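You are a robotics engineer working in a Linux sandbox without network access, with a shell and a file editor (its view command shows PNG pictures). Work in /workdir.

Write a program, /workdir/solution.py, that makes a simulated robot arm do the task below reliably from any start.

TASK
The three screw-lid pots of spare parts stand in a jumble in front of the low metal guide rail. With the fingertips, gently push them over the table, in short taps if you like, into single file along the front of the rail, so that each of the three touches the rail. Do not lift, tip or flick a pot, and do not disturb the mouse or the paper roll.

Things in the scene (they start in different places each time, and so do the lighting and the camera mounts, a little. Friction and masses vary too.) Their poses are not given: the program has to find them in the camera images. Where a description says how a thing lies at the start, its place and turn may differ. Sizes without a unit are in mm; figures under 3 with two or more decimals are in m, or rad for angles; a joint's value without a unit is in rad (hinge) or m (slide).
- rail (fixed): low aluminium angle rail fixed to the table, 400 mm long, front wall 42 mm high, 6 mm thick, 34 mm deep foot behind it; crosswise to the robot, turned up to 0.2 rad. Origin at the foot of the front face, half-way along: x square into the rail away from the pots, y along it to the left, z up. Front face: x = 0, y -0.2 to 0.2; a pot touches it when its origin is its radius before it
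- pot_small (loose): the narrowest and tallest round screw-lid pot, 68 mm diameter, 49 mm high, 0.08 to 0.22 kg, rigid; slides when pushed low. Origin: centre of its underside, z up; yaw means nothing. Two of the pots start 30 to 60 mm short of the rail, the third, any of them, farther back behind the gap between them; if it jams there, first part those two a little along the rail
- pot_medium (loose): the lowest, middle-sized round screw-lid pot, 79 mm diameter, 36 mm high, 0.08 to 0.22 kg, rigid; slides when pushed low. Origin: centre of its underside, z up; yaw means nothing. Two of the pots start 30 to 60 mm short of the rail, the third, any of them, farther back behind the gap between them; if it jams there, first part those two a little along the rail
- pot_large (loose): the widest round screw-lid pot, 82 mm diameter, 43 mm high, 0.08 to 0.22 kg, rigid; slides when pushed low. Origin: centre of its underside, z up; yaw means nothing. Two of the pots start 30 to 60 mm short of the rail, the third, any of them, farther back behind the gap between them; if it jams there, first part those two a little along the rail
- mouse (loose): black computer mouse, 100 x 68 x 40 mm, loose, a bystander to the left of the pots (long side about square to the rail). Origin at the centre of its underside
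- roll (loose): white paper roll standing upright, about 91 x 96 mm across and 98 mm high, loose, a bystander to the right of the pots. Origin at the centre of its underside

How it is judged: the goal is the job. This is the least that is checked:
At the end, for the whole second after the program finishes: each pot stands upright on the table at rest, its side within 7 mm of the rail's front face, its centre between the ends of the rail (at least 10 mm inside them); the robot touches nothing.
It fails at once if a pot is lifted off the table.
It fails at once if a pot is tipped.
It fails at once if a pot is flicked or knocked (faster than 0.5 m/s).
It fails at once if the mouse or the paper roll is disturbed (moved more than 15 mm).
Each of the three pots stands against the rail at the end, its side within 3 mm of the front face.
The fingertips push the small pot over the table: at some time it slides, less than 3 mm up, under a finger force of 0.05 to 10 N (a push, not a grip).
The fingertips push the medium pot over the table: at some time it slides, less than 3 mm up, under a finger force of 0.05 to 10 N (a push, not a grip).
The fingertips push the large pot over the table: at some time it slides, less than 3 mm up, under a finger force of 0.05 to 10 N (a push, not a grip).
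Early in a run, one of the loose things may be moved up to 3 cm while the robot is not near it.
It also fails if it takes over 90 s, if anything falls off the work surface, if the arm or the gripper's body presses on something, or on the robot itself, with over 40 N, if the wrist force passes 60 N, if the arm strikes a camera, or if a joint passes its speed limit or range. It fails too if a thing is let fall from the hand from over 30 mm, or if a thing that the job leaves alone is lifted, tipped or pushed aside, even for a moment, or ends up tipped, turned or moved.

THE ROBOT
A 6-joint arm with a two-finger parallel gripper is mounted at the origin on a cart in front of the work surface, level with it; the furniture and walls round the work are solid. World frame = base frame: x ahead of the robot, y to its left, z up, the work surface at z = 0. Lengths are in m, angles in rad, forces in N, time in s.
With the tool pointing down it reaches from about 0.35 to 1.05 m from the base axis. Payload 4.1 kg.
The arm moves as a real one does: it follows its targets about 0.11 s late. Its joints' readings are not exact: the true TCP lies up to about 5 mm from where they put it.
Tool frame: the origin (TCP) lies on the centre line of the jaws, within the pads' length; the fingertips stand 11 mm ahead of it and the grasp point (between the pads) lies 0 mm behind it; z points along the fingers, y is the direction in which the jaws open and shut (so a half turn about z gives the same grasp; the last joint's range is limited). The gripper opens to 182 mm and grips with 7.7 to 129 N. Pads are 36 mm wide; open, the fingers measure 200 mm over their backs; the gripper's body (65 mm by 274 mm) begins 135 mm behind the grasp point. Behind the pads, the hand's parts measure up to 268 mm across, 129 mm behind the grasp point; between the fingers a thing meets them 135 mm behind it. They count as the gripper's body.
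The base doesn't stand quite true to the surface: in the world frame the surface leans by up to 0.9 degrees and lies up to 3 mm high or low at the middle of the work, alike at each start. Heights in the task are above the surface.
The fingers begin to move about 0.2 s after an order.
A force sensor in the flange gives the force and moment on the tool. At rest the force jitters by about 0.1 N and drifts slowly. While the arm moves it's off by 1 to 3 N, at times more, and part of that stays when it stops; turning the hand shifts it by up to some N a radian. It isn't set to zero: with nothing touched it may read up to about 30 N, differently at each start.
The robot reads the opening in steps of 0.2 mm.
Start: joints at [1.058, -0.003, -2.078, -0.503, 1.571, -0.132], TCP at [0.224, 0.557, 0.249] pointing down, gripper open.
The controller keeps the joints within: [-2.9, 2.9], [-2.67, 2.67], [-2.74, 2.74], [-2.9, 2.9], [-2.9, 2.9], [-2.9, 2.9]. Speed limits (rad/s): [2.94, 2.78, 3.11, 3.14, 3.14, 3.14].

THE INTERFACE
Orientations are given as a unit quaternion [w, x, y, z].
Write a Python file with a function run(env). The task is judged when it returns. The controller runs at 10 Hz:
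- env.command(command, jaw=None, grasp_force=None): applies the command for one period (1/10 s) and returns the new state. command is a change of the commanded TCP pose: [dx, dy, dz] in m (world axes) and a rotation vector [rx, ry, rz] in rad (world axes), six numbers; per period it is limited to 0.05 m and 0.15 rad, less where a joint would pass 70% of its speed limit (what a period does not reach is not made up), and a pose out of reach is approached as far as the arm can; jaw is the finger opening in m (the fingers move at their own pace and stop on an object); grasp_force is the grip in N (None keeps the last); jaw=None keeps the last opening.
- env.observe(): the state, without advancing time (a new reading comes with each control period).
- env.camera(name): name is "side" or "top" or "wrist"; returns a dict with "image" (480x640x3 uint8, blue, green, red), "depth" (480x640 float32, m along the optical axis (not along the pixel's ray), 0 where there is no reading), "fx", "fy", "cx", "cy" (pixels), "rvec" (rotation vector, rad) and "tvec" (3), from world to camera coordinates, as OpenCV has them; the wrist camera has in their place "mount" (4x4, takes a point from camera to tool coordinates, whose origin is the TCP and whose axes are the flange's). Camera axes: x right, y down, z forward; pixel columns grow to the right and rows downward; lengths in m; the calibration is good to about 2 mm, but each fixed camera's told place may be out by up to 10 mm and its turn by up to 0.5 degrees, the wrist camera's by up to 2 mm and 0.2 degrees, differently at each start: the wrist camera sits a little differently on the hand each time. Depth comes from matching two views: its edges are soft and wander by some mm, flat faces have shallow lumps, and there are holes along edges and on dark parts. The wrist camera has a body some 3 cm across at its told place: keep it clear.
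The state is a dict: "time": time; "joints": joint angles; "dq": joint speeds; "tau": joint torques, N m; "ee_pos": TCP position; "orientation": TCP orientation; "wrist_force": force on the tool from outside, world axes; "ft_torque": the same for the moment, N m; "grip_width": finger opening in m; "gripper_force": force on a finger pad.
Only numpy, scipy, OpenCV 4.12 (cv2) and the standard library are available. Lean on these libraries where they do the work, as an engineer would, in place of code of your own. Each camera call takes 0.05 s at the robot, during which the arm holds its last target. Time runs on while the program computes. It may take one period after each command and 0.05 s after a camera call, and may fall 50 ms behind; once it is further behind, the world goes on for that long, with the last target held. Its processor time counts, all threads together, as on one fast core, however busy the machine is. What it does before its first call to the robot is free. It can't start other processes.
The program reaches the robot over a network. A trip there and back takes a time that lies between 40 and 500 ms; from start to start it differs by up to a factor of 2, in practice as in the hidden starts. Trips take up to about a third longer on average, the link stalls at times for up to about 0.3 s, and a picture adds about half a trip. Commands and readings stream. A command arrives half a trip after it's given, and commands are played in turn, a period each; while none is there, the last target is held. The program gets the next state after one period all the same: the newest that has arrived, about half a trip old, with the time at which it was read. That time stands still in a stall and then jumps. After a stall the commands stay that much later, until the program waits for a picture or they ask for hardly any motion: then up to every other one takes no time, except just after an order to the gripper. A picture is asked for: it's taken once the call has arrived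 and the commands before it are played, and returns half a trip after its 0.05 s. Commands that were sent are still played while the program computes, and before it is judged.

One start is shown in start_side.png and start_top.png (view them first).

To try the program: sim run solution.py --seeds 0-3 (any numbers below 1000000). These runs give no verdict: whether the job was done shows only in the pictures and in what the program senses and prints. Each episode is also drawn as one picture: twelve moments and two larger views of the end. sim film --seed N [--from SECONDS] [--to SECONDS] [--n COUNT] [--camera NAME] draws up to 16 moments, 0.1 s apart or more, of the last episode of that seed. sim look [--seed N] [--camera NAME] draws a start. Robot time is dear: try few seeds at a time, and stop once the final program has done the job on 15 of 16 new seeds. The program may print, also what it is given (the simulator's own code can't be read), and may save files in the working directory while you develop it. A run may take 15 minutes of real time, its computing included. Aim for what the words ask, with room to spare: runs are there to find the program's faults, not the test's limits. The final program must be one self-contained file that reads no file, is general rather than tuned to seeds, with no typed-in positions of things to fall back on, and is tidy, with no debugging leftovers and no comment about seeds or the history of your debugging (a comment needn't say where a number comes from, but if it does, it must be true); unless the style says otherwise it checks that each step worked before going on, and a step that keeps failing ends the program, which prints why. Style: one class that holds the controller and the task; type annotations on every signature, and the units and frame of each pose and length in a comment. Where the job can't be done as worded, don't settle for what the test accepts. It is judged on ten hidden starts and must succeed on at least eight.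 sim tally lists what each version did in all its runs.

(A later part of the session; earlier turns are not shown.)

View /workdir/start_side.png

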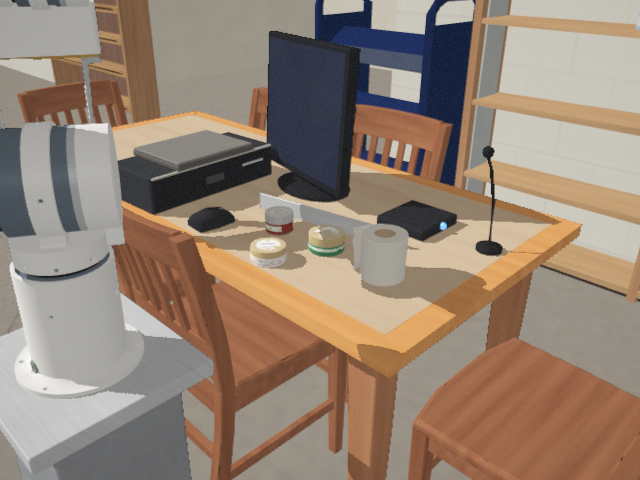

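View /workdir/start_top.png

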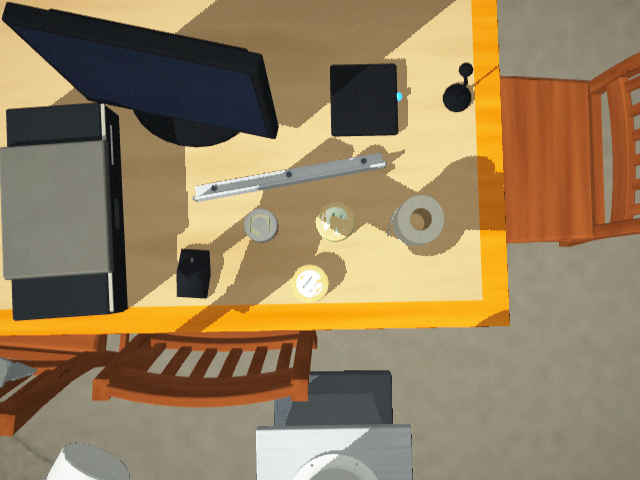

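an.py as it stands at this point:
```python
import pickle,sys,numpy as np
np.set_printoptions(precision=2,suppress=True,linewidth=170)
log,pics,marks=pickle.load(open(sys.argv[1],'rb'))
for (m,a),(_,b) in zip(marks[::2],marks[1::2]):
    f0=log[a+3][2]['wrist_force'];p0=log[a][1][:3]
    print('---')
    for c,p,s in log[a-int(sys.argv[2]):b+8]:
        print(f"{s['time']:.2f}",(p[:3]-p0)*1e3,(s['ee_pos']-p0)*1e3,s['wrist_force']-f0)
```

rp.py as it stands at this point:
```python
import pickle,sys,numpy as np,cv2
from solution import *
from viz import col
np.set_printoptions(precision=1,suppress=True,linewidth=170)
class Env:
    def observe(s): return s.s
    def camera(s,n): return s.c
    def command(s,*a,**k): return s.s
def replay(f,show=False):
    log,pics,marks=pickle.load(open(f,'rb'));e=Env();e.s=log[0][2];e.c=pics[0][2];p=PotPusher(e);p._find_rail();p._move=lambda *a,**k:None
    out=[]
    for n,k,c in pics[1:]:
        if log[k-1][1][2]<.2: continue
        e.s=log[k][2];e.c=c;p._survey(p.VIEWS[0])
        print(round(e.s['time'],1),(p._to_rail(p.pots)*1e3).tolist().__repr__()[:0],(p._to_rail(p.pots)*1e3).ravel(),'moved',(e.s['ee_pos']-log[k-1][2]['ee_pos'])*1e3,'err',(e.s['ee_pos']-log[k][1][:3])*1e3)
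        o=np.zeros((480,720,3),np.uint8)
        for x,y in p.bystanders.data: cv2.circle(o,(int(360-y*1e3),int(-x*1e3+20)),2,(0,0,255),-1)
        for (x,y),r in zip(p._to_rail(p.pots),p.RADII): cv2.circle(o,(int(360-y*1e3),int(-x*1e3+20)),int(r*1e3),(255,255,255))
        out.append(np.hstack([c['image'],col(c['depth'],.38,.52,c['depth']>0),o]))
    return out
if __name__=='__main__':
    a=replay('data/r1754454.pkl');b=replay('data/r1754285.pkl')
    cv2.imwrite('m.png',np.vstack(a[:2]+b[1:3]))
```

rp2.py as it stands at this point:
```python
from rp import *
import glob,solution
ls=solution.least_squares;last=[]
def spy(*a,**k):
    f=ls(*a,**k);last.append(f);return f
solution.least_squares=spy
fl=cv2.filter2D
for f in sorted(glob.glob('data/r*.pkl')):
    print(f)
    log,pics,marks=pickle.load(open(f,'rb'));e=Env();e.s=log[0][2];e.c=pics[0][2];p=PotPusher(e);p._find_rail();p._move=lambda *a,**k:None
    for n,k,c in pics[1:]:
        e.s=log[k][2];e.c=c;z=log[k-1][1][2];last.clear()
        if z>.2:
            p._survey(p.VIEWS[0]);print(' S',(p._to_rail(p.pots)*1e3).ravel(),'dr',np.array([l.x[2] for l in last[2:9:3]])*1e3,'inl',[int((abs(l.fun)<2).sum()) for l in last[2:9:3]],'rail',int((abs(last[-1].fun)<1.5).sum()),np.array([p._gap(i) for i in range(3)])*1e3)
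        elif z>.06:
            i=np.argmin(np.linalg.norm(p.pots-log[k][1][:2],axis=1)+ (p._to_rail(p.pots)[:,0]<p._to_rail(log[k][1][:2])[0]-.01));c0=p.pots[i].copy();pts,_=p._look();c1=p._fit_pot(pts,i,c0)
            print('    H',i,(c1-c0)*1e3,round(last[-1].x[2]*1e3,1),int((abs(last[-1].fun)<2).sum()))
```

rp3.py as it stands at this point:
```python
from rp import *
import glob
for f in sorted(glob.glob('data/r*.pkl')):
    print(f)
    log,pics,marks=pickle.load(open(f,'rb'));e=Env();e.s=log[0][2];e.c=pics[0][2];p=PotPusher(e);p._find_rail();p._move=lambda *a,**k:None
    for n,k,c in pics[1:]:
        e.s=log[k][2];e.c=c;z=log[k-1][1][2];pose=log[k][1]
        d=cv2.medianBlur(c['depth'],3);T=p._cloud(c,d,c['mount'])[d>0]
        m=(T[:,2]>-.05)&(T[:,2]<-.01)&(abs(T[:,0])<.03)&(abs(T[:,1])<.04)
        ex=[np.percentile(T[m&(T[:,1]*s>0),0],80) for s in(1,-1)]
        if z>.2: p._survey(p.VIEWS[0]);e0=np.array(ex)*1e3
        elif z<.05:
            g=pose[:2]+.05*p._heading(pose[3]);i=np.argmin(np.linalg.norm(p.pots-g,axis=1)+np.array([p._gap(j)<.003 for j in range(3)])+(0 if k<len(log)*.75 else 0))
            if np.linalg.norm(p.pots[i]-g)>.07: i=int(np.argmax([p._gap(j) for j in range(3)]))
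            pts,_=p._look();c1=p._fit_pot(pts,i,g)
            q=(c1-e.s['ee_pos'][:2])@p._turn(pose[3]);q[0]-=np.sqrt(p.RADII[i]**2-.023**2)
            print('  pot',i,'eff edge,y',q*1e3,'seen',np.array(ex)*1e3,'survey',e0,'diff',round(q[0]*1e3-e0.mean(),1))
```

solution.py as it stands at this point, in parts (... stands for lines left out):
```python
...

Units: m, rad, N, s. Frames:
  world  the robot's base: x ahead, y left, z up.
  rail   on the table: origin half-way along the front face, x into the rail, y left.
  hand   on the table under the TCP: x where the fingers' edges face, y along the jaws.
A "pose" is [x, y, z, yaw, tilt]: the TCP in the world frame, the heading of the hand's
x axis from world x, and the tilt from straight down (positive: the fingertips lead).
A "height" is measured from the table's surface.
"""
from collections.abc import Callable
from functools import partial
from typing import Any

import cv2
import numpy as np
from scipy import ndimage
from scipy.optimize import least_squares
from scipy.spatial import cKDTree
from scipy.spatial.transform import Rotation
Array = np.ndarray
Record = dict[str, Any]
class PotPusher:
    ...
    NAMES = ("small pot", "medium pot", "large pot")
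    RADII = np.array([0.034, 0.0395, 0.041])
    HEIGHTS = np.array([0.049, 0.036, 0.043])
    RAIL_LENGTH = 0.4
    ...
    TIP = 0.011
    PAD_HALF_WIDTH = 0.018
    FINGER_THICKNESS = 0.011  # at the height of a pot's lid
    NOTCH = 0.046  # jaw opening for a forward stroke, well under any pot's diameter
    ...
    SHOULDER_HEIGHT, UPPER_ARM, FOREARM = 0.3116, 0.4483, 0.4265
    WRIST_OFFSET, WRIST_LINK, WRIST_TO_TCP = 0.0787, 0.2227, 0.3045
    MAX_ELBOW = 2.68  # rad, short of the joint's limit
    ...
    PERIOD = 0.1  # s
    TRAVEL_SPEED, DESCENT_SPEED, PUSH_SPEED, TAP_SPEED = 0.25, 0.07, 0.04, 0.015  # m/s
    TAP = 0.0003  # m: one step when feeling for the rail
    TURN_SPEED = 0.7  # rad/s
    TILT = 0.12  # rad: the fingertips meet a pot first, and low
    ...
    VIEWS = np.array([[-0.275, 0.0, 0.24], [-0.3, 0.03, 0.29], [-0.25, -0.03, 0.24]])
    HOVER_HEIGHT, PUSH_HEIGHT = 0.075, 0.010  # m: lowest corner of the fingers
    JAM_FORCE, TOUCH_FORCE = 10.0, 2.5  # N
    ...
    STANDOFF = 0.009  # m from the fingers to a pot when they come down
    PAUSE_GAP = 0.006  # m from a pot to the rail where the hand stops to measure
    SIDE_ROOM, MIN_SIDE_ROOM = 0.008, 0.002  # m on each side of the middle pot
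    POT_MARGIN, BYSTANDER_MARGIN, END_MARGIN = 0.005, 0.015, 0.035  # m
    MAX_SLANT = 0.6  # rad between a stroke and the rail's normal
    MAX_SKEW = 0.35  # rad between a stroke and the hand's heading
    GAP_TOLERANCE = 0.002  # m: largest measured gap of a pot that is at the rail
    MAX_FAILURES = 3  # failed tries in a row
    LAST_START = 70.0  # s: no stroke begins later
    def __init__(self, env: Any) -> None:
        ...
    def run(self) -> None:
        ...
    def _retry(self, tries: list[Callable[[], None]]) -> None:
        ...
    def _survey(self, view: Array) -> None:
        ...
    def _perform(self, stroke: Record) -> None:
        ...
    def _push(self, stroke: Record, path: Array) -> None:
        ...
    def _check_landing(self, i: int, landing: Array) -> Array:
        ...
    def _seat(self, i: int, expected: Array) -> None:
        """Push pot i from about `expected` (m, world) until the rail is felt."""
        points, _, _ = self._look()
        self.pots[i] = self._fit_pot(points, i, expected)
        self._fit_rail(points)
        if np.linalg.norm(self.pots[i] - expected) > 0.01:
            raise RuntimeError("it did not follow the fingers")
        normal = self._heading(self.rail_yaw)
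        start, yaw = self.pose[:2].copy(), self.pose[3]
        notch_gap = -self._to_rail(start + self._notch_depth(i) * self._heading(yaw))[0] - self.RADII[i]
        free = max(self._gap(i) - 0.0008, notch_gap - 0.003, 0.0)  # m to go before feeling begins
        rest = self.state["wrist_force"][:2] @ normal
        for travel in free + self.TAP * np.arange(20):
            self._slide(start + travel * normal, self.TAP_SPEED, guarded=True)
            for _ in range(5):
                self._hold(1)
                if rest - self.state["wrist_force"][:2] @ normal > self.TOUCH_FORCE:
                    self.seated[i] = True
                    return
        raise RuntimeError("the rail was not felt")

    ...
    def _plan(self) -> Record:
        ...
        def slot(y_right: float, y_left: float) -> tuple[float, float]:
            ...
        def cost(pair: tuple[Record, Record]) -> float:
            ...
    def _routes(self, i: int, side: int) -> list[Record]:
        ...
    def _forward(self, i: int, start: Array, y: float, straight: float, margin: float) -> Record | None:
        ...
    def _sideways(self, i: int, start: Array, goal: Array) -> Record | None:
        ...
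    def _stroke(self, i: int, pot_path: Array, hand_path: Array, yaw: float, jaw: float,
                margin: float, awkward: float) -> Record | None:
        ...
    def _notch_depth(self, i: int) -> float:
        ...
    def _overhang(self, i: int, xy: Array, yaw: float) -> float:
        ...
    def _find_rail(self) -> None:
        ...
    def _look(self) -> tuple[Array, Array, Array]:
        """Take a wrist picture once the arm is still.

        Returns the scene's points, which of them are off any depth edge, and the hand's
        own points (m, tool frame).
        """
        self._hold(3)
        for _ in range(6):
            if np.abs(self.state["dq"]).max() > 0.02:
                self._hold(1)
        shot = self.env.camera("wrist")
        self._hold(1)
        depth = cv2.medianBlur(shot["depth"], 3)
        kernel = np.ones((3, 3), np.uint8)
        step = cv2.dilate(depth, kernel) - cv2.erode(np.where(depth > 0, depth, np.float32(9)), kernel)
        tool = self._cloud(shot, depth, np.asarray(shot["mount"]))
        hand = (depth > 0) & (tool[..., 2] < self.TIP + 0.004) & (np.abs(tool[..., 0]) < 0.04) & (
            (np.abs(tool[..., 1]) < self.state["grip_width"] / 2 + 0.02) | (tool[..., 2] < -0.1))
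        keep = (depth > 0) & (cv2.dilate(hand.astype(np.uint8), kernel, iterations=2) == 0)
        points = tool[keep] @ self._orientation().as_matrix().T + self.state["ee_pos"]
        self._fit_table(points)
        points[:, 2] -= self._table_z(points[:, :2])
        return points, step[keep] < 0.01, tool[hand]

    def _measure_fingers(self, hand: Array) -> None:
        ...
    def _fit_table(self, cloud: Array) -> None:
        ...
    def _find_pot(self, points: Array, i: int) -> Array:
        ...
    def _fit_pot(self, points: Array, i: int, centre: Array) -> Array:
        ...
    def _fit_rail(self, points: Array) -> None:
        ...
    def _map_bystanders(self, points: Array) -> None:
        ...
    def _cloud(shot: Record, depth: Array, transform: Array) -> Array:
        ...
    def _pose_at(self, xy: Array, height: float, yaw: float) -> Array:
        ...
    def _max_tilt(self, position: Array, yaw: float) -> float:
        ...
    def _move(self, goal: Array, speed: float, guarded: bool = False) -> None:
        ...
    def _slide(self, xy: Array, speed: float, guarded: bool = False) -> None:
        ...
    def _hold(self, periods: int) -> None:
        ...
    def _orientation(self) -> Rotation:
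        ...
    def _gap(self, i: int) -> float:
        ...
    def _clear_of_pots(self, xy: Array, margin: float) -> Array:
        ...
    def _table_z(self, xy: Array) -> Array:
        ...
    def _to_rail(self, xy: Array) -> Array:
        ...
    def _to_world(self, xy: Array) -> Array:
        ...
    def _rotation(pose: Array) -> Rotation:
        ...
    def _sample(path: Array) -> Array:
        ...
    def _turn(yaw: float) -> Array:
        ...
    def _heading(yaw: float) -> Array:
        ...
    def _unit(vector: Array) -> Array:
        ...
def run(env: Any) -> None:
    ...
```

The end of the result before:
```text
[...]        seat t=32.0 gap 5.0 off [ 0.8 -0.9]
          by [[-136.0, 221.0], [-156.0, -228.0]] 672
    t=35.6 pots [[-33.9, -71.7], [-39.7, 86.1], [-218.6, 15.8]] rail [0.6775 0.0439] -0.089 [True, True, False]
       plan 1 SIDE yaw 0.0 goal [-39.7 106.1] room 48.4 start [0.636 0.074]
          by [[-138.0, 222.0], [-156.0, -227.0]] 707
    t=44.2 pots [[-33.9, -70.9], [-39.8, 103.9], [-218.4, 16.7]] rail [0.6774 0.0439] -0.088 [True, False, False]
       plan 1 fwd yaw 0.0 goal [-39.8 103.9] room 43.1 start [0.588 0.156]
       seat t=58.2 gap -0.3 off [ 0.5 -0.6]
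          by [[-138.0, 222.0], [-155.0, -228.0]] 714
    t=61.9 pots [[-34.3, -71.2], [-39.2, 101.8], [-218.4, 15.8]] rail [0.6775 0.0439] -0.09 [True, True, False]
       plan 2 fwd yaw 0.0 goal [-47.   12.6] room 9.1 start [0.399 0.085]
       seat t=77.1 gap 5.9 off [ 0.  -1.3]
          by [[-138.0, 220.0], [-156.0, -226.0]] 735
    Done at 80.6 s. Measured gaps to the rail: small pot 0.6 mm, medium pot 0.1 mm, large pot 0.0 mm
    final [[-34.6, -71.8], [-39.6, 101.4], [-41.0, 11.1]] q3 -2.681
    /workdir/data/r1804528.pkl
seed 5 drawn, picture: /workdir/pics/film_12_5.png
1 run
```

```bash
cd /workdir; python3 an.py data/r1804528.pkl 0 | awk 'NR%4==0||/---/'
```

```text
---
9.51 [0. 0. 0.] [0.28 0.81 0.73] [-0.1  -0.07  0.  ]
10.22 [ 0.78 -0.07 -0.08] [0.21 0.48 0.71] [ 0.49  0.68 -0.59]
10.63 [ 4.59 -0.41 -0.48] [ 3.6  -0.12  0.38] [-0.02  0.44  0.07]
11.03 [ 4.79 -0.43 -0.5 ] [ 5.01 -0.35  0.21] [-0.09  0.63  0.46]
11.43 [ 5.09 -0.45 -0.5 ] [4.97 0.26 0.2 ] [ 0.18 -0.87 -0.4 ]
11.83 [ 5.09 -0.45 -0.5 ] [5.22 0.22 0.23] [ 0.17  0.1  -0.67]
12.22 [ 5.39 -0.48 -0.49] [5.66 0.15 0.08] [ 1.14  0.35 -0.79]
12.63 [ 5.69 -0.51 -0.49] [ 5.61  0.16 -0.03] [ 0.81  0.2  -0.97]
13.03 [ 5.69 -0.51 -0.49] [ 5.62  0.16 -0.02] [ 0.61  0.32 -1.09]
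13.43 [ 5.99 -0.53 -0.49] [5.91 0.11 0.14] [ 0.14  0.04 -1.08]
13.82 [ 6.28 -0.56 -0.49] [6.75 0.42 0.57] [ 0.42  0.16 -1.92]
14.22 [ 6.28 -0.56 -0.49] [6.41 0.48 0.25] [ 0.71  0.07 -0.92]
14.63 [ 6.58 -0.59 -0.48] [ 6.5   0.47 -0.12] [ 1.04  0.25 -0.98]
15.03 [ 6.88 -0.61 -0.48] [7.19 0.35 0.24] [ 0.04  0.06 -1.41]
15.43 [ 6.88 -0.61 -0.48] [ 6.83 -0.73 -0.07] [ 0.65  0.77 -0.83]
15.83 [ 7.18 -0.64 -0.48] [ 7.44 -0.84  0.26] [-0.04  0.72 -1.86]
16.23 [ 7.48 -0.67 -0.48] [ 7.67 -0.88  0.39] [-1.09  1.31 -2.07]
16.63 [ 7.48 -0.67 -0.48] [ 7.67 -0.88  0.39] [-1.18  1.12 -2.24]
17.03 [ 7.78 -0.69 -0.48] [ 8.03 -0.93  0.4 ] [-2.9   1.43 -2.76]
17.43 [ 1.68 -0.15 -0.52] [ 7.85 -0.9  -0.05] [-0.59  1.32 -0.43]
17.83 [-1.19  0.11 13.9 ] [-0.72  0.54 -1.52] [ 0.64  0.22 -2.28]
---
26.33 [0. 0. 0.] [0.22 0.45 0.73] [ 0.09 -0.1  -0.08]
27.05 [ 0.93 -0.08  0.04] [0.2  0.43 0.71] [ 0.22  0.12 -0.14]
27.46 [ 4.17 -0.37  0.19] [3.57 0.62 0.86] [ 0.28  0.02 -0.3 ]
27.86 [ 4.17 -0.37  0.19] [4.28 0.66 0.88] [ 0.09 -0.08 -0.21]
28.25 [ 4.47 -0.39  0.19] [4.28 0.67 0.88] [ 0.12  0.12 -0.34]
28.65 [ 4.77 -0.42  0.19] [4.54 0.69 0.92] [-0.6   0.09 -0.69]
29.06 [ 4.77 -0.42  0.19] [5.12 0.72 1.02] [ 0.44 -0.4  -0.43]
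29.45 [ 5.07 -0.44  0.2 ] [4.97 0.71 0.68] [ 0.35 -0.21 -0.28]
29.85 [ 5.37 -0.47  0.2 ] [4.96 0.71 0.68] [ 0.32 -0.36 -0.41]
30.25 [ 5.37 -0.47  0.2 ] [ 5.2  -0.5   0.67] [ 0.49  0.06 -0.52]
30.66 [ 5.67 -0.5   0.2 ] [ 6.12 -0.52  1.08] [-0.1   0.64 -0.62]
31.06 [ 5.96 -0.52  0.2 ] [ 6.13 -0.52  1.08] [-0.67  0.61 -1.14]
31.46 [ 5.96 -0.52  0.2 ] [ 6.07 -0.53  0.94] [-0.09  0.3  -0.25]
31.86 [ 6.26 -0.55  0.2 ] [ 6.42 -0.48  0.71] [-2.41  0.68 -0.74]
32.25 [ 3.39 -0.3   0.18] [ 6.43 -0.48  0.71] [-2.44  0.79 -0.78]
32.66 [-2.7   0.24  3.76] [-0.98 -0.94 -0.97] [-0.14 -0.01 -0.33]
---
48.42 [0. 0. 0.] [-0.73  1.37  1.4 ] [-0.19  0.15 -0.54]
49.14 [ 0.37 -0.03 -0.03] [0.93 0.31 1.27] [ 0.72  0.35 -0.31]
49.54 [ 2.96 -0.27 -0.28] [2.51 0.55 0.24] [ 0.8   0.24 -0.29]
49.94 [ 2.96 -0.27 -0.28] [ 3.28 -0.53  0.3 ] [0.52 0.02 0.49]
50.34 [ 3.25 -0.29 -0.28] [ 3.15 -0.54  0.18] [0.39 0.42 0.25]
50.74 [ 3.55 -0.32 -0.27] [ 4.36 -0.36  0.9 ] [ 0.81  0.86 -0.5 ]
51.14 [ 3.55 -0.32 -0.27] [ 4.47 -0.35  0.96] [ 0.6   0.17 -0.07]
51.54 [ 3.85 -0.35 -0.27] [ 4.07 -0.41  0.58] [ 0.58  0.53 -0.11]
51.94 [ 4.15 -0.37 -0.27] [ 3.74 -0.45 -0.1 ] [0.76 0.8  0.14]
52.34 [ 4.15 -0.37 -0.27] [ 4.07 -0.41  0.09] [ 1.31  0.43 -0.44]
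52.74 [ 4.45 -0.4  -0.27] [4.96 0.14 0.64] [ 0.36  0.62 -0.51]
53.14 [ 4.75 -0.43 -0.26] [4.95 0.19 0.63] [ 0.61  0.06 -0.25]
53.54 [ 4.75 -0.43 -0.26] [4.95 0.19 0.64] [0.75 0.06 0.1 ]
53.94 [ 5.05 -0.46 -0.26] [5.77 0.3  0.93] [0.49 0.5  0.14]
54.34 [ 5.35 -0.48 -0.26] [5.49 0.27 0.34] [0.29 0.29 0.35]
54.73 [ 5.35 -0.48 -0.26] [5.49 0.26 0.34] [0.69 0.62 0.38]
55.14 [ 5.64 -0.51 -0.26] [ 5.12  0.21 -0.01] [0.72 0.07 0.03]
55.54 [ 5.94 -0.54 -0.26] [5.24 0.22 0.05] [ 0.49 -0.12  0.05]
55.94 [ 5.94 -0.54 -0.26] [6.58 0.42 0.85] [ 0.39  0.48 -0.35]
56.34 [ 6.24 -0.56 -0.25] [6.57 0.42 0.82] [0.58 0.42 0.09]
56.74 [ 6.54 -0.59 -0.25] [ 6.36 -0.01  0.26] [0.93 0.82 0.45]
57.14 [ 6.54 -0.59 -0.25] [ 6.37 -0.01  0.27] [0.69 0.81 0.2 ]
57.53 [ 6.84 -0.62 -0.25] [6.88 0.09 0.38] [-1.48  1.26 -0.42]
57.94 [ 7.14 -0.64 -0.25] [6.87 0.09 0.38] [-1.39  1.02 -0.29]
58.34 [ 7.14 -0.64 -0.25] [ 7.07 -0.86  0.33] [-4.43  3.   -0.71]
58.74 [-1.11  0.1  -0.31] [ 7.07 -0.86  0.33] [-4.48  2.92 -0.59]
---
71.54 [0. 0. 0.] [0.21 0.4  0.72] [0. 0. 0.]
71.94 [ 1.84 -0.16 -0.01] [0.25 0.4  0.73] [-0.84 -0.1  -0.59]
72.35 [ 5.07 -0.45 -0.03] [4.73 0.31 0.71] [ 0.66 -0.23  1.1 ]
72.75 [ 5.07 -0.45 -0.03] [ 5.35 -0.34  0.69] [0.7  0.01 0.91]
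73.14 [ 5.37 -0.48 -0.03] [ 5.4  -0.77  0.69] [0.45 0.37 0.6 ]
73.55 [ 5.67 -0.5  -0.03] [ 6.1  -0.79  0.95] [ 0.62 -0.33  0.36]
73.95 [ 5.67 -0.5  -0.03] [ 6.12 -0.79  0.54] [0.98 0.23 0.65]
74.35 [ 5.97 -0.53 -0.03] [ 6.12 -0.79  0.54] [ 1.03 -0.07  0.6 ]
74.75 [ 6.27 -0.56 -0.02] [ 6.11 -0.8   0.53] [0.81 0.21 0.54]
75.15 [ 6.27 -0.56 -0.02] [ 6.62 -0.81  0.66] [0.33 0.29 0.46]
75.55 [ 6.57 -0.58 -0.02] [ 6.64 -0.81  0.66] [0.64 0.43 0.29]
75.94 [ 6.86 -0.61 -0.02] [ 6.63 -0.81  0.66] [0.26 0.29 0.17]
76.34 [ 6.86 -0.61 -0.02] [ 7.25 -0.43  0.57] [-0.77 -0.38  1.39]
76.74 [ 7.16 -0.63 -0.02] [7.12 0.58 0.56] [-1.67 -1.7   1.51]
77.14 [ 7.46 -0.66 -0.01] [7.2  0.59 0.48] [-3.04 -1.08  1.86]
77.55 [ 1.37 -0.12 -0.06] [7.42 0.59 0.53] [-4.15 -1.08  1.42]
77.95 [-1.5   0.13 14.36] [-0.93  0.77 -0.08] [ 0.46 -0.13  0.08]
```

```bash
cd /workdir; python3 - <<'E'
s=open('solution.py').read()
a=s.index("        hand = (depth > 0) & (tool");b=s.index("        keep = (depth > 0)")
s=s[:a]+'''        x, y, z = tool[..., 0], np.abs(tool[..., 1]) - self.state["grip_width"] / 2, tool[..., 2]
        fingers = (z < self.TIP + 0.004) & (np.abs(x) < self.PAD_HALF_WIDTH + 0.005) & (y > -0.004) & (y < 0.02)
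        hand = (depth > 0) & (fingers | (z < -0.1))
'''+s[b:]
open('solution.py','w').write(s)
E
cat > rp3.py <<'E'
from rp import *
import glob,solution
ls=solution.least_squares;last=[]
def spy(*a,**k):
    f=ls(*a,**k);last.append(f);return f
solution.least_squares=spy
for f in sorted(glob.glob('data/r*.pkl')):
    print(f)
    log,pics,marks=pickle.load(open(f,'rb'));e=Env();e.s=log[0][2];e.c=pics[0][2];p=PotPusher(e);p._find_rail();p._move=lambda *a,**k:None
    for n,k,c in pics[1:]:
        e.s=log[k][2];e.c=c;z=log[k-1][1][2];pose=log[k][1]
        if z>.2: p._survey(p.VIEWS[0])
        elif z<.05:
            g=pose[:2]+.05*p._heading(pose[3]);i=np.argmin(np.linalg.norm(p.pots-g,axis=1))
            if abs(p._to_rail(p.pots[i])[1]-p._to_rail(g)[1])>.04: i=int(np.argmax([p._gap(j) for j in range(3)]))
            pts,_,_=p._look();p.pots[i]=c1=p._fit_pot(pts,i,g);dr=last[-1].x[2];inl=(abs(last[-1].fun)<2).sum();p._fit_rail(pts)
            b=min(m for t,m in marks if t=='end' and m>k);n=p._heading(p.rail_yaw)
            trav=(log[b-1][2]['ee_pos'][:2]-e.s['ee_pos'][:2])@n
            ng=-p._to_rail(pose[:2]+p._notch_depth(i)*p._heading(pose[3]))[0]-p.RADII[i]
            print(f'  pot {i} gap {p._gap(i)*1e3:.1f} notch_gap {ng*1e3:.1f} travel {trav*1e3:.1f} dr {dr*1e3:.1f} inl {inl} edge {p.edge*1e3:.1f} railinl',(abs(last[-1].fun)<1.5).sum())
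E
python3 rp3.py
```

```text
data/r1706944.pkl
  pot 1 gap 6.9 notch_gap 7.2 travel 7.5 dr -0.4 inl 32 edge 16.0 railinl 20
  pot 2 gap 7.9 notch_gap 8.4 travel 8.9 dr -0.7 inl 33 edge 15.9 railinl 18
  pot 0 gap 7.4 notch_gap 7.3 travel 8.5 dr -0.6 inl 32 edge 16.0 railinl 16
data/r1724247.pkl
  pot 0 gap 6.8 notch_gap 6.3 travel 7.7 dr -0.8 inl 34 edge 18.0 railinl 20
  pot 1 gap 6.5 notch_gap 7.0 travel 7.3 dr -1.0 inl 34 edge 18.1 railinl 17
  pot 2 gap 6.2 notch_gap 5.9 travel 7.2 dr -1.3 inl 34 edge 18.2 railinl 15
data/r1724888.pkl
  pot 0 gap 8.0 notch_gap 6.8 travel 8.7 dr -0.8 inl 33 edge 16.4 railinl 20
  pot 2 gap 7.0 notch_gap 6.9 travel 8.1 dr -0.9 inl 34 edge 16.2 railinl 18
  pot 1 gap 7.2 notch_gap 7.0 travel 8.1 dr -0.6 inl 33 edge 16.3 railinl 15
data/r1726431.pkl
  pot 2 gap 7.6 notch_gap 7.0 travel 8.4 dr -0.9 inl 33 edge 17.0 railinl 20
  pot 0 gap 7.7 notch_gap 7.0 travel 8.7 dr -0.8 inl 31 edge 17.1 railinl 18
  pot 1 gap 7.6 notch_gap 7.5 travel 8.6 dr -1.2 inl 33 edge 17.2 railinl 16
data/r1754285.pkl
  pot 2 gap 7.8 notch_gap 7.4 travel 8.7 dr -0.8 inl 33 edge 15.8 railinl 19
  pot 0 gap 7.8 notch_gap 6.9 travel 8.3 dr -0.8 inl 34 edge 15.6 railinl 18
  pot 1 gap 7.4 notch_gap 7.0 travel 8.0 dr -0.7 inl 32 edge 15.8 railinl 16
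data/r1754454.pkl
  pot 2 gap 7.7 notch_gap 7.4 travel 8.4 dr -1.0 inl 33 edge 14.9 railinl 21
  pot 0 gap 8.5 notch_gap 8.1 travel 9.1 dr -0.9 inl 34 edge 14.9 railinl 17
  pot 1 gap 8.0 notch_gap 7.9 travel 8.5 dr -0.9 inl 32 edge 14.9 railinl 16
data/r1804528.pkl
  pot 0 gap 7.2 notch_gap 6.4 travel 7.9 dr -0.9 inl 34 edge 18.1 railinl 21
  pot 1 gap 5.8 notch_gap 5.9 travel 6.3 dr -1.0 inl 33 edge 18.3 railinl 18
  pot 1 gap 0.3 notch_gap 6.0 travel 5.5 dr -0.9 inl 36 edge 18.0 railinl 17
  pot 2 gap 6.4 notch_gap 6.0 travel 6.9 dr -1.2 inl 33 edge 18.1 railinl 16
```

```bash
cd /workdir; python3 - <<'E'
s=open('solution.py').read()
def rep(a,b):
    global s
    assert s.count(a)==1,a
    s=s.replace(a,b)
rep("max(self._gap(i) - 0.0008, notch_gap - 0.003, 0.0)","max(self._gap(i) - self.TAP, notch_gap - 0.002, 0.0)")
rep("""        x, y, z = tool[..., 0], np.abs(tool[..., 1]) - self.state["grip_width"] / 2, tool[..., 2]
        fingers = (z < self.TIP + 0.004) & (np.abs(x) < self.PAD_HALF_WIDTH + 0.005) & (y > -0.004) & (y < 0.02)
""","""        x, y, z = np.abs(tool[..., 0]), np.abs(tool[..., 1]) - self.state["grip_width"] / 2, tool[..., 2]
        fingers = (x < self.PAD_HALF_WIDTH + 0.005) & (y > -0.004) & (y < 0.02) & (z < self.TIP + 0.004)
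""")
rep("""A "height" is measured from the table's surface.
""","""A "height" is measured from the table's surface. The tool frame is the robot's own.
A "stroke" is a record of one push: the pot's index, "forward" (else sideways), the jaw
opening (m), and in the rail frame the hand's yaw (rad), the TCP's path and the pot's goal (m).
""")
open('solution.py','w').write(s)
E
awk 'length>110' solution.py; python3 rp2.py | tail -12; cat solution.py
```

```text
data/r1706944.pkl
 S [-220.6   10.1  -79.   -72.3  -93.2   80.2] dr [-1.3 -0.6 -1.1] inl [36, 35, 35] rail 25 [186.6  39.5  52.2]
"""Push three pots over the table into single file against a guide rail.

The top camera finds the rail roughly; the wrist camera then measures rail, pots and
bystanders. The two outer pots go to the rail first, far enough apart for the third,
which follows into the gap. A pot rides in the notch between the half-open fingertips,
and its last millimetres are made by feel. The scene is measured anew after each stroke.

Units: m, rad, N, s. Frames:
  world  the robot's base: x ahead, y left, z up.
  rail   on the table: origin half-way along the front face, x into the rail, y left.
  hand   on the table under the TCP: x where the fingers' edges face, y along the jaws.
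A "pose" is [x, y, z, yaw, tilt]: the TCP in the world frame, the heading of the hand's
x axis from world x, and the tilt from straight down (positive: the fingertips lead).
A "height" is measured from the table's surface. The tool frame is the robot's own.
A "stroke" is a record of one push: the pot's index, "forward" (else sideways), the jaw
opening (m), and in the rail frame the hand's yaw (rad), the TCP's path and the pot's goal (m).
"""
from collections.abc import Callable
from functools import partial
from typing import Any

import cv2
import numpy as np
from scipy import ndimage
from scipy.optimize import least_squares
from scipy.spatial import cKDTree
from scipy.spatial.transform import Rotation

Array = np.ndarray
Record = dict[str, Any]


class PotPusher:
    """Arm controller, perception and plan for lining the pots up at the rail."""

    # Scene (m).
    NAMES = ("small pot", "medium pot", "large pot")
    RADII = np.array([0.034, 0.0395, 0.041])
    HEIGHTS = np.array([0.049, 0.036, 0.043])
    RAIL_LENGTH = 0.4

    # Hand (m, hand frame; the tip lies along the fingers from the TCP).
    TIP = 0.011
    PAD_HALF_WIDTH = 0.018
    FINGER_THICKNESS = 0.011  # at the height of a pot's lid
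    NOTCH = 0.046  # jaw opening for a forward stroke, well under any pot's diameter

    # Arm (m), fitted to its joint and TCP readings.
    SHOULDER_HEIGHT, UPPER_ARM, FOREARM = 0.3116, 0.4483, 0.4265
    WRIST_OFFSET, WRIST_LINK, WRIST_TO_TCP = 0.0787, 0.2227, 0.3045
    MAX_ELBOW = 2.68  # rad, short of the joint's limit

    # Motion.
    PERIOD = 0.1  # s
    TRAVEL_SPEED, DESCENT_SPEED, PUSH_SPEED, TAP_SPEED = 0.25, 0.07, 0.04, 0.015  # m/s
    TAP = 0.0003  # m: one step when feeling for the rail
    TURN_SPEED = 0.7  # rad/s
    TILT = 0.12  # rad: the fingertips meet a pot first, and low
    # Fingertip x, y and height (m, rail frame) for a survey; the later ones are second tries.
    VIEWS = np.array([[-0.275, 0.0, 0.24], [-0.3, 0.03, 0.29], [-0.25, -0.03, 0.24]])
    HOVER_HEIGHT, PUSH_HEIGHT = 0.075, 0.010  # m: lowest corner of the fingers
    JAM_FORCE, TOUCH_FORCE = 10.0, 2.5  # N

    # Plan.
    STANDOFF = 0.009  # m from the fingers to a pot when they come down
    PAUSE_GAP = 0.006  # m from a pot to the rail where the hand stops to measure
    SIDE_ROOM, MIN_SIDE_ROOM = 0.008, 0.002  # m on each side of the middle pot
    POT_MARGIN, BYSTANDER_MARGIN, END_MARGIN = 0.005, 0.015, 0.035  # m
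    MAX_SLANT = 0.6  # rad between a stroke and the rail's normal
    MAX_SKEW = 0.35  # rad between a stroke and the hand's heading
    GAP_TOLERANCE = 0.002  # m: largest measured gap of a pot that is at the rail
    MAX_FAILURES = 3  # failed tries in a row
    LAST_START = 70.0  # s: no stroke begins later

    def __init__(self, env: Any) -> None:
        self.env = env
        self.state: Record = env.observe()
        self.jaw = self.NOTCH  # m
        axis = self._orientation().as_matrix()[:, 0]
        self.pose = np.r_[self.state["ee_pos"], np.arctan2(axis[1], axis[0]), 0.0]  # commanded
        self.edge = self.PAD_HALF_WIDTH  # m: hand x of the fingers' pushing edges
        self.table = np.zeros(3)  # world: the surface is z = table . [x, y, 1]
        self.rail_origin = np.zeros(2)  # m, world
        self.rail_yaw = 0.0  # rad, of rail x from world x
        self.pots = np.zeros((3, 2))  # centres, m, world
        self.bystanders = cKDTree(np.empty((0, 2)))  # their outlines, m, rail frame
        self.seated = [False] * 3  # pushed up to the rail and still there

    # ------------------------------------------------------------------ task

    def run(self) -> None:
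        """Do the job, or print why it cannot be finished."""
        try:
            self._retry([self._find_rail] * self.MAX_FAILURES)
            failures = 0
            while True:
                self._retry([partial(self._survey, view) for view in self.VIEWS])
                if all(self.seated):
                    break
                if self.state["time"] > self.LAST_START:
                    raise RuntimeError("out of time")
                stroke = self._plan()
                try:
                    self._perform(stroke)
                    failures = 0
                except RuntimeError as error:
                    failures += 1
                    print(f"{self.NAMES[stroke['pot']]}: {error}")
                    if failures == self.MAX_FAILURES:
                        raise
        except RuntimeError as error:
            print(f"Stopped: {error}")
            return
        gaps = ", ".join(f"{name} {1e3 * self._gap(i):.1f} mm" for i, name in enumerate(self.NAMES))
        print(f"Done at {self.state['time']:.1f} s. Measured gaps to the rail: {gaps}")

    def _retry(self, tries: list[Callable[[], None]]) -> None:
        """Make the tries in turn until one works; the last one's error is passed on."""
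        for attempt in tries[:-1]:
            try:
                return attempt()
            except RuntimeError as error:
                print(f"Trying again: {error}")
        return tries[-1]()

    def _survey(self, view: Array) -> None:
        """Measure the whole scene by wrist camera from `view`: x, y, height (m, rail frame)."""
        self.jaw = self.NOTCH
        self._move(self._pose_at(self._to_world(view[:2]), view[2], self.rail_yaw), self.TRAVEL_SPEED)
        points, solid, hand = self._look()
        self._measure_fingers(hand)
        for i in range(3):
            self.pots[i] = self._fit_pot(points, i, self._find_pot(points, i))
        self._fit_rail(points)
        self._map_bystanders(points[solid])
        self.seated = [was and self._gap(i) < self.GAP_TOLERANCE for i, was in enumerate(self.seated)]

    def _perform(self, stroke: Record) -> None:
        """Come down beside a pot, push it along the stroke and rise clear of it."""
        i = stroke["pot"]
        self.jaw = stroke["jaw"]
        yaw = self.rail_yaw + stroke["yaw"]  # rad, world
        path = self._to_world(stroke["hand_path"])  # m, world
        lead = max(np.tan(self._pose_at(path[0], self.PUSH_HEIGHT, yaw)[4]), 0.0) * self._heading(yaw)
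        above = path[0] - lead * (self.HOVER_HEIGHT - self.PUSH_HEIGHT)  # back along the fingers
        self._move(self._pose_at(above, self.HOVER_HEIGHT, yaw), self.TRAVEL_SPEED)
        path[0] = self._check_landing(i, path[0])
        self.seated[i] = False
        try:
            self._move(self._pose_at(path[0], self.PUSH_HEIGHT, yaw), self.DESCENT_SPEED, guarded=True)
            self._push(stroke, path)
        finally:
            self._move(self._pose_at(self.pose[:2], self.HOVER_HEIGHT, yaw), self.TRAVEL_SPEED)

    def _push(self, stroke: Record, path: Array) -> None:
        """Take the lowered fingers along `path` (m, world), then back them off the pot."""
        try:
            for xy in path[1:]:
                self._slide(xy, self.PUSH_SPEED, guarded=True)
            if stroke["forward"]:
                self._seat(stroke["pot"], self._to_world(stroke["goal"]))
        except RuntimeError:
            back = path[0] - self.pose[:2]
            self._slide(self.pose[:2] + back * 0.03 / max(np.linalg.norm(back), 0.03), self.PUSH_SPEED)
            raise
        way = self._heading(self.rail_yaw) if stroke["forward"] else self._unit(path[-1] - path[0])
        self._slide(self.pose[:2] - self.STANDOFF * way, self.PUSH_SPEED)

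    def _check_landing(self, i: int, landing: Array) -> Array:
        """Check and correct the place (m, world) where the fingers come down beside pot i."""
        points, solid, _ = self._look()
        centre = self._fit_pot(points, i, self.pots[i])
        shift = centre - self.pots[i]
        if np.linalg.norm(shift) > 0.007:
            raise RuntimeError("it is not where it was last seen")
        self.pots[i], landing = centre, landing + shift
        # The fingers hide the place itself, so look for anything unmapped around it.
        things = points[solid & (points[:, 2] > 0.015), :2]
        half_size = np.array([self.PAD_HALF_WIDTH, self.jaw / 2 + self.FINGER_THICKNESS]) + 0.025
        things = things[(np.abs((things - landing) @ self._turn(self.pose[3])) < half_size).all(axis=1)]
        things = self._to_rail(things[self._clear_of_pots(things, 0.007)])
        if ((things[:, 0] < -0.008) & (self.bystanders.query(things)[0] > 0.01)).sum() > 40:
            raise RuntimeError("something has moved close to the fingers")
        if abs(self.state["grip_width"] - self.jaw) > 0.003:
            raise RuntimeError("the jaws did not reach their opening")
        return landing

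    def _seat(self, i: int, expected: Array) -> None:
        """Push pot i from about `expected` (m, world) until the rail is felt."""
        points, _, _ = self._look()
        self.pots[i] = self._fit_pot(points, i, expected)
        self._fit_rail(points)
        if np.linalg.norm(self.pots[i] - expected) > 0.01:
            raise RuntimeError("it did not follow the fingers")
        normal = self._heading(self.rail_yaw)
        start, yaw = self.pose[:2].copy(), self.pose[3]
        notch_gap = -self._to_rail(start + self._notch_depth(i) * self._heading(yaw))[0] - self.RADII[i]
        free = max(self._gap(i) - self.TAP, notch_gap - 0.002, 0.0)  # m to go before feeling begins
        rest = self.state["wrist_force"][:2] @ normal
        for travel in free + self.TAP * np.arange(20):
            self._slide(start + travel * normal, self.TAP_SPEED, guarded=True)
            for _ in range(5):
                self._hold(1)
                if rest - self.state["wrist_force"][:2] @ normal > self.TOUCH_FORCE:
                    self.seated[i] = True
                    return
        raise RuntimeError("the rail was not felt")

    # ------------------------------------------------------------------ plan (rail frame)

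    def _plan(self) -> Record:
        """Choose the next stroke: the outer pots first, leaving room for the middle one."""
        pots = self._to_rail(self.pots)
        right, middle, left = np.argsort(pots[:, 1])
        radii = self.RADII

        def slot(y_right: float, y_left: float) -> tuple[float, float]:
            """Centre of the gap and the middle pot's room on each side in it (m)."""
            low, high = y_right + radii[right], y_left - radii[left]
            return (low + high) / 2, (high - low) / 2 - radii[middle]

        def cost(pair: tuple[Record, Record]) -> float:
            y, room = slot(pair[0]["y"], pair[1]["y"])
            tight = max(self.SIDE_ROOM - room, 0.0) / (self.SIDE_ROOM - self.MIN_SIDE_ROOM)
            return pair[0]["cost"] + pair[1]["cost"] + 2.5 * tight**2 + 3 * abs(y - pots[middle, 1])

        if max(self._gap(i) for i in range(3)) < 0.02:  # in file already
            options = [self._forward(i, pots[i], pots[i, 1], self.PAUSE_GAP, -0.003)
                       for i in range(3) if not self.seated[i]]
        else:
            rights, lefts = self._routes(right, -1), self._routes(left, 1)
            best = min(((a, b) for a in rights for b in lefts), key=cost)
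            options = [route["first"] for route in best if route["first"]]
            if not options and self.seated[right] and self.seated[left]:
                y, room = slot(pots[right, 1], pots[left, 1])
                if room < self.MIN_SIDE_ROOM:
                    raise RuntimeError("the outer pots cannot be parted far enough")
                options = [self._forward(middle, pots[middle], y, 0.05, 0.0)]
        options = [stroke for stroke in options if stroke]
        if not options:
            raise RuntimeError("no clear way to push the next pot")
        return max(options, key=lambda stroke: stroke["room"])

    def _routes(self, i: int, side: int) -> list[Record]:
        """Ways to bring outer pot i to the rail; `side` is the sign of outward y.

        Each has the pot's final y (m), a cost (about 1 per stroke) and its first stroke.
        Leaving the pot where it is costs nothing if it is seated, else it is the last resort.
        """
        start = self._to_rail(self.pots[i])
        routes = [{"y": start[1], "cost": 0.0 if self.seated[i] else 1e3, "first": None}]
        reach = max(self._gap(i) - self.PAUSE_GAP, 0.0) * np.tan(self.MAX_SLANT)
        for shift in (0.0, 0.012, 0.02, 0.03, 0.04, 0.055):
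            parted = start + [0.0, side * shift]
            sideways = self._sideways(i, start, parted) if shift else None
            if shift and not sideways:
                break
            for slant in np.arange(0.0, min(reach, 0.04) + 1e-6, 0.004):
                y = parted[1] + side * slant
                forward = self._forward(i, parted, y, self.PAUSE_GAP, self.POT_MARGIN)
                if forward and abs(y) < self.RAIL_LENGTH / 2 - self.END_MARGIN:
                    total = forward["cost"] + (sideways["cost"] if sideways else 0.0)
                    routes.append({"y": y, "cost": total, "first": sideways or forward})
        return routes

    def _forward(self, i: int, start: Array, y: float, straight: float, margin: float) -> Record | None:
        """Best stroke in the fingers' notch from `start` to the rail at `y`, if one is clear.

        The pot goes aslant until it is `straight` from the rail, then square to it.
        All lengths in m, rail frame.
        """
        radius = self.RADII[i]
        goal = np.array([max(-radius - self.PAUSE_GAP, start[0]), y])
        bend = np.array([max(-radius - straight, start[0]), y])
        if bend[0] - start[0] < 0.002:
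            bend[1] = goal[1] = start[1]
        slant = np.arctan2(bend[1] - start[1], max(bend[0] - start[0], 0.002))
        pot_path = np.array([start, bend, goal] if goal[0] - bend[0] > 0.002 else [start, goal])
        strokes = []
        for yaw in self.MAX_SKEW * np.linspace(-1, 1, 5):
            if abs(yaw - slant) <= self.MAX_SKEW:
                hand_path = pot_path - self._notch_depth(i) * self._heading(yaw)
< truncated lines 285-321 >
...ath": hand_path,
                "goal": pot_path[-1], "room": room, "cost": 1 + awkward + 1.5 * np.exp(-room / 0.004)}

    def _notch_depth(self, i: int) -> float:
        """Distance (m, hand x) from the TCP to the centre of pot i riding in the notch."""
        return self.edge + np.sqrt(self.RADII[i]**2 - (self.NOTCH / 2)**2)

    def _overhang(self, i: int, xy: Array, yaw: float) -> float:
        """How far (m) fingers at `xy`, `yaw` (rail frame) lean out at the lid of pot i."""
        tilt = self._pose_at(self._to_world(xy), self.PUSH_HEIGHT, self.rail_yaw + yaw)[4]
        return max(-np.tan(tilt), 0.0) * (self.HEIGHTS[i] - self.PUSH_HEIGHT - self.TIP)

    # ------------------------------------------------------------------ perception
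    # "points" are rows of [world x, world y, height], in m.

    def _find_rail(self) -> None:
        """Find the rail roughly in the top camera, as the longest thin ridge on the table."""
        shot = self.env.camera("top")
        to_world = np.eye(4)
        to_world[:3, :3] = cv2.Rodrigues(np.asarray(shot["rvec"]))[0].T
        to_world[:3, 3] = -to_world[:3, :3] @ shot["tvec"]
        depth = cv2.medianBlur(shot["depth"], 3)
        cloud = self._cloud(shot, depth, to_world)
        self._fit_table(cloud[depth > 0])
        height = np.where(depth > 0, cloud[..., 2] - self._table_z(cloud[..., :2]), 0.0)
        ground = ndimage.grey_opening(height, size=13)
        ridge = (np.abs(ground) < 0.012) & (height > 0.018) & (height < 0.06)
        ridge &= ~ndimage.binary_dilation(ground > 0.015, iterations=4)
        xy = cloud[ridge][:, :2]
        if len(xy) < 100:
            raise RuntimeError("the rail is not in the top picture")
        best = np.empty((0, 2))
        for yaw in np.linspace(-0.3, 0.3, 41):
            x = xy @ self._heading(yaw)
            counts, edges = np.histogram(x, np.arange(x.min(), x.max() + 0.008, 0.004))
            on_line = np.abs(x - edges[counts.argmax()] - 0.002) < 0.008
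            if on_line.sum() > len(best):
                best = xy[on_line]
        slope, offset = np.polyfit(best[:, 1], best[:, 0], 1)
        low, high = np.percentile(best[:, 1], [1, 99])
        if abs((high - low) * np.hypot(1, slope) - self.RAIL_LENGTH) > 0.05:
            raise RuntimeError("no ridge in the top picture is as long as the rail")
        self.rail_origin = np.array([offset + slope * (low + high) / 2, (low + high) / 2])
        self.rail_yaw = -np.arctan(slope)

    def _look(self) -> tuple[Array, Array, Array]:
        """Take a wrist picture once the arm is still.

        Returns the scene's points, which of them are off any depth edge, and the hand's
        own points (m, tool frame).
        """
        self._hold(3)
        for _ in range(6):
            if np.abs(self.state["dq"]).max() > 0.02:
                self._hold(1)
        shot = self.env.camera("wrist")
        self._hold(1)
        depth = cv2.medianBlur(shot["depth"], 3)
        kernel = np.ones((3, 3), np.uint8)
        step = cv2.dilate(depth, kernel) - cv2.erode(np.where(depth > 0, depth, np.float32(9)), kernel)
        tool = self._cloud(shot, depth, np.asarray(shot["mount"]))
        x, y, z = np.abs(tool[..., 0]), np.abs(tool[..., 1]) - self.state["grip_width"] / 2, tool[..., 2]
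        fingers = (x < self.PAD_HALF_WIDTH + 0.005) & (y > -0.004) & (y < 0.02) & (z < self.TIP + 0.004)
        hand = (depth > 0) & (fingers | (z < -0.1))
        keep = (depth > 0) & (cv2.dilate(hand.astype(np.uint8), kernel, iterations=2) == 0)
        points = tool[keep] @ self._orientation().as_matrix().T + self.state["ee_pos"]
        self._fit_table(points)
        points[:, 2] -= self._table_z(points[:, :2])
        return points, step[keep] < 0.01, tool[hand]

    def _measure_fingers(self, hand: Array) -> None:
        """Find the pushing edges in the `hand` points (m, tool frame), camera error and all."""
        pads = hand[(hand[:, 2] > -0.05) & (hand[:, 2] < -0.01)]
        edge = np.percentile(pads[:, 0], 80) if len(pads) > 100 else np.inf
        if abs(edge - self.PAD_HALF_WIDTH) > 0.007:
            raise RuntimeError("the fingers are not seen where they should be")
        self.edge = float(edge)

    def _fit_table(self, cloud: Array) -> None:
        """Fit the table's plane to a cloud of world points (m)."""
        cloud = cloud[::23]
        cloud = cloud[np.abs(cloud[:, 2]) < 0.03]
        if len(cloud) < 500:
            raise RuntimeError("too little of the table is in view")
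        terms = np.c_[cloud[:, :2], np.ones(len(cloud))]
        plane = np.array([0.0, 0.0, np.median(cloud[:, 2])])
        for tolerance in (0.012, 0.006, 0.004, 0.003):
            near = np.abs(terms @ plane - cloud[:, 2]) < tolerance
            plane = np.linalg.lstsq(terms[near], cloud[near, 2], rcond=None)[0]
        self.table = plane

    def _find_pot(self, points: Array, i: int) -> Array:
        """Rough centre (m, world) of pot i: a flat disc of its height before the rail."""
        cell, corner, shape = 0.003, np.array([-0.36, -0.3]), (120, 200)  # m, rail frame
        points = points[::2]
        index = np.floor((self._to_rail(points[:, :2]) - corner) / cell).astype(int)
        inside = ((index >= 0) & (index < shape)).all(axis=1)
        votes = np.zeros(shape, np.float32)
        votes[tuple(index[inside].T)] = -1
        votes[tuple(index[inside & (np.abs(points[:, 2] - self.HEIGHTS[i]) < 0.003)].T)] = 1
        size = 2 * int(self.RADII[i] / cell) - 1
        disc = cv2.getStructuringElement(cv2.MORPH_ELLIPSE, (size, size)).astype(np.float32)
        score = cv2.filter2D(votes, -1, disc / disc.sum(), borderType=cv2.BORDER_CONSTANT)
        if score.max() < 0.3:
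            raise RuntimeError(f"the {self.NAMES[i]} is not in view")
        return self._to_world(corner + cell * (np.array(np.unravel_index(score.argmax(), shape)) + 0.5))

    def _fit_pot(self, points: Array, i: int, centre: Array) -> Array:
        """Centre (m, world) of pot i from the rim of its lid, given a rough `centre`."""
        radius = self.RADII[i]
        lid = points[np.abs(points[:, 2] - self.HEIGHTS[i]) < 0.005, :2]
        lid = lid[np.linalg.norm(lid - centre, axis=1) < radius + 0.02]
        lid = lid[self._to_rail(lid)[:, 0] < -0.002]
        for reach in (0.012, 0.005, 0.003):
            spokes = lid - centre
            spokes = spokes[np.linalg.norm(spokes, axis=1) < radius + reach]
            spokes = spokes[np.argsort(-np.linalg.norm(spokes, axis=1))]
            sectors = np.floor(np.arctan2(spokes[:, 1], spokes[:, 0]) * 18 / np.pi)
            rim = spokes[np.unique(sectors, return_index=True)[1]]
            if len(rim) < 16:
                raise RuntimeError(f"the {self.NAMES[i]} is not where it should be")
            # Soft depth edges make the rim look a little small, so the radius is fitted too.
            fit = least_squares(lambda c: 1e3 * (np.linalg.norm(rim - c[:2], axis=1) - radius - c[2]),
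                                [0.0, 0.0, -0.001], bounds=([-1, -1, -0.004], [1, 1, 0.001]),
                                loss="cauchy", f_scale=1.5, x_scale=1e-3, ftol=1e-4)
            centre = centre + fit.x[:2]
        if (np.abs(fit.fun) < 2.0).sum() < 16:
            raise RuntimeError(f"the rim of the {self.NAMES[i]} is not clearly seen")
        return centre

    def _fit_rail(self, points: Array) -> None:
        """Correct the rail frame by the points on the rail's front face."""
        face = points[(points[:, 2] > 0.012) & (points[:, 2] < 0.033), :2]
        x, y = self._to_rail(face[self._clear_of_pots(face, 0.012)]).T
        stations = []
        for at in np.arange(-0.18, 0.181, 0.015):
            near = x[(np.abs(y - at) < 0.0075) & (np.abs(x) < 0.03)]
            if len(near) >= 10:
                stations.append((np.percentile(near, 30), at))
        if len(stations) < 6:
            raise RuntimeError("too little of the rail is in view")
        x, y = np.array(stations).T
        fit = least_squares(lambda line: 1e3 * (line[0] + line[1] * y - x), [np.median(x), 0.0],
                            loss="cauchy", x_scale=[1e-3, 1e-2], ftol=1e-4)
        if (np.abs(fit.fun) < 1.5).sum() < 6:
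            raise RuntimeError("the rail's face is not clearly seen")
        self.rail_origin = self._to_world(np.array([fit.x[0], 0.0]))
        self.rail_yaw -= np.arctan(fit.x[1])

    def _map_bystanders(self, points: Array) -> None:
        """Record whatever else stands before the rail."""
        xy = points[(points[:, 2] > 0.01) & (points[:, 2] < 0.15), :2]
        xy = self._to_rail(xy[self._clear_of_pots(xy, 0.012)])
        xy = xy[(xy[:, 0] < -0.008) & (np.abs(xy[:, 1]) < 0.35)]
        cells, counts = np.unique(np.round(xy / 0.004), axis=0, return_counts=True)
        self.bystanders = cKDTree(0.004 * cells[counts >= 3])

    @staticmethod
    def _cloud(shot: Record, depth: Array, transform: Array) -> Array:
        """Each pixel's point (m) in the frame that `transform` (4x4) takes camera points to."""
        rows, columns = np.indices(depth.shape, np.float32)
        camera = cv2.merge([(columns - float(shot["cx"])) / float(shot["fx"]) * depth,
                            (rows - float(shot["cy"])) / float(shot["fy"]) * depth, depth])
        return cv2.transform(camera, transform[:3])

    # ------------------------------------------------------------------ controller

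    def _pose_at(self, xy: Array, height: float, yaw: float) -> Array:
        """Pose over `xy` (m, world) with the fingers' lowest corner at `height` (m)."""
        tilt = self._max_tilt(np.r_[xy, height + self.TIP], yaw)
        drop = self.TIP * np.cos(tilt) + self.PAD_HALF_WIDTH * abs(np.sin(tilt))
        return np.r_[xy, self._table_z(xy) + height + drop, yaw, tilt]

    def _max_tilt(self, position: Array, yaw: float) -> float:
        """Largest tilt up to TILT (rad) that the elbow allows at a TCP `position` (m, world).

        Near the base the hand has to lean away from it, so the tilt turns negative.
        """
        tilts = np.linspace(self.TILT, -0.45, 58)
        wrist = position[:2] - self.WRIST_TO_TCP * np.outer(np.sin(tilts), self._heading(yaw))
        out = np.sqrt((wrist**2).sum(axis=1) - self.WRIST_OFFSET**2) - self.WRIST_LINK * np.cos(tilts)
        up = (position[2] - self.SHOULDER_HEIGHT + self.WRIST_TO_TCP * np.cos(tilts)
              - self.WRIST_LINK * np.sin(tilts))
        folded = np.sqrt(self.UPPER_ARM**2 + self.FOREARM**2
                         + 2 * self.UPPER_ARM * self.FOREARM * np.cos(self.MAX_ELBOW))
        return float(np.interp(folded, np.maximum.accumulate(np.hypot(out, up)), tilts))

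    def _move(self, goal: Array, speed: float, guarded: bool = False) -> None:
        """Move straight to the pose `goal` at up to `speed` (m/s), with soft ends.

        A guarded move stops with an error if the hand meets resistance.
        """
        start, rest = self.pose.copy(), self.state["wrist_force"]
        duration = max(np.linalg.norm(goal[:3] - start[:3]) / speed,
                       np.abs(goal[3:] - start[3:]).max() / self.TURN_SPEED) / self.PERIOD
        slack = self._max_tilt(start[:3], start[3]) - start[4]  # rad, left from the start pose
        ramp = min(duration, 4.0)  # periods
        ticks = np.arange(max(np.ceil(duration + ramp), 1)) + 0.5
        pace = np.minimum(np.minimum(ticks, ticks[::-1]), max(ramp, 1.0))
        for share in np.cumsum(pace) / pace.sum():
            pose = start + share * (goal - start)
            pose[4] = self._max_tilt(pose[:3], pose[3]) - (1 - share) * slack
            turn = self._rotation(pose) * self._rotation(self.pose).inv()
            self.state = self.env.command(np.r_[pose[:3] - self.pose[:3], turn.as_rotvec()], jaw=self.jaw)
            self.pose = pose
            if guarded and np.linalg.norm(self.state["wrist_force"] - rest) > self.JAM_FORCE:
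                raise RuntimeError("the hand met resistance")

    def _slide(self, xy: Array, speed: float, guarded: bool = False) -> None:
        """Move the lowered fingers over the table to `xy` (m, world) at up to `speed` (m/s)."""
        self._move(self._pose_at(xy, self.PUSH_HEIGHT, self.pose[3]), speed, guarded)

    def _hold(self, periods: int) -> None:
        """Keep the commanded pose for some control periods."""
        for _ in range(periods):
            self.state = self.env.command(np.zeros(6), jaw=self.jaw)

    def _orientation(self) -> Rotation:
        """The measured turn from the tool frame to the world."""
        return Rotation.from_quat(np.roll(self.state["orientation"], -1))

    # ------------------------------------------------------------------ geometry

    def _gap(self, i: int) -> float:
        """Distance (m) from the side of pot i to the rail's front face."""
        return float(-self._to_rail(self.pots[i])[0] - self.RADII[i])

    def _clear_of_pots(self, xy: Array, margin: float) -> Array:
        """Which world points (m) lie more than `margin` (m) outside every pot."""
        return (np.linalg.norm(xy[:, None] - self.pots, axis=2) > self.RADII + margin).all(axis=1)

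    def _table_z(self, xy: Array) -> Array:
        """World z (m) of the table's surface under `xy` (m, world)."""
        return xy @ self.table[:2] + self.table[2]

    def _to_rail(self, xy: Array) -> Array:
        """World points (m) in the rail frame."""
        return (xy - self.rail_origin) @ self._turn(self.rail_yaw)

    def _to_world(self, xy: Array) -> Array:
        """Rail-frame points (m) in the world frame."""
        return xy @ self._turn(self.rail_yaw).T + self.rail_origin

    @staticmethod
    def _rotation(pose: Array) -> Rotation:
        """The turn from the tool frame to the world at a pose."""
        return Rotation.from_euler("ZYX", [pose[3], -pose[4], np.pi])

    @staticmethod
    def _sample(path: Array) -> Array:
        """Points along a path of straight legs (m, any frame), at most 10 mm apart."""
        return np.vstack([np.linspace(a, b, 2 + int(np.linalg.norm(b - a) / 0.01))
                          for a, b in zip(path[:-1], path[1:])])

    @staticmethod
    def _turn(yaw: float) -> Array:
        """Matrix of a turn by `yaw` (rad) in the plane."""
        return np.array([[np.cos(yaw), -np.sin(yaw)], [np.sin(yaw), np.cos(yaw)]])

    @staticmethod
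    def _heading(yaw: float) -> Array:
        """Unit vector at `yaw` (rad) from the x axis."""
        return np.array([np.cos(yaw), np.sin(yaw)])

    @staticmethod
    def _unit(vector: Array) -> Array:
        """The vector scaled to length 1."""
        return vector / np.linalg.norm(vector)


def run(env: Any) -> None:
    """Line the three pots up against the rail."""
    PotPusher(env).run()
Traceback (most recent call last):
  File "/workdir/rp2.py", line 16, in <module>
    i=np.argmin(np.linalg.norm(p.pots-log[k][1][:2],axis=1)+ (p._to_rail(p.pots)[:,0]<p._to_rail(log[k][1][:2])[0]-.01));c0=p.pots[i].copy();pts,_=p._look();c1=p._fit_pot(pts,i,c0)
                                                                                                                                             ^^^^^
ValueError: too many values to unpack (expected 2)
```

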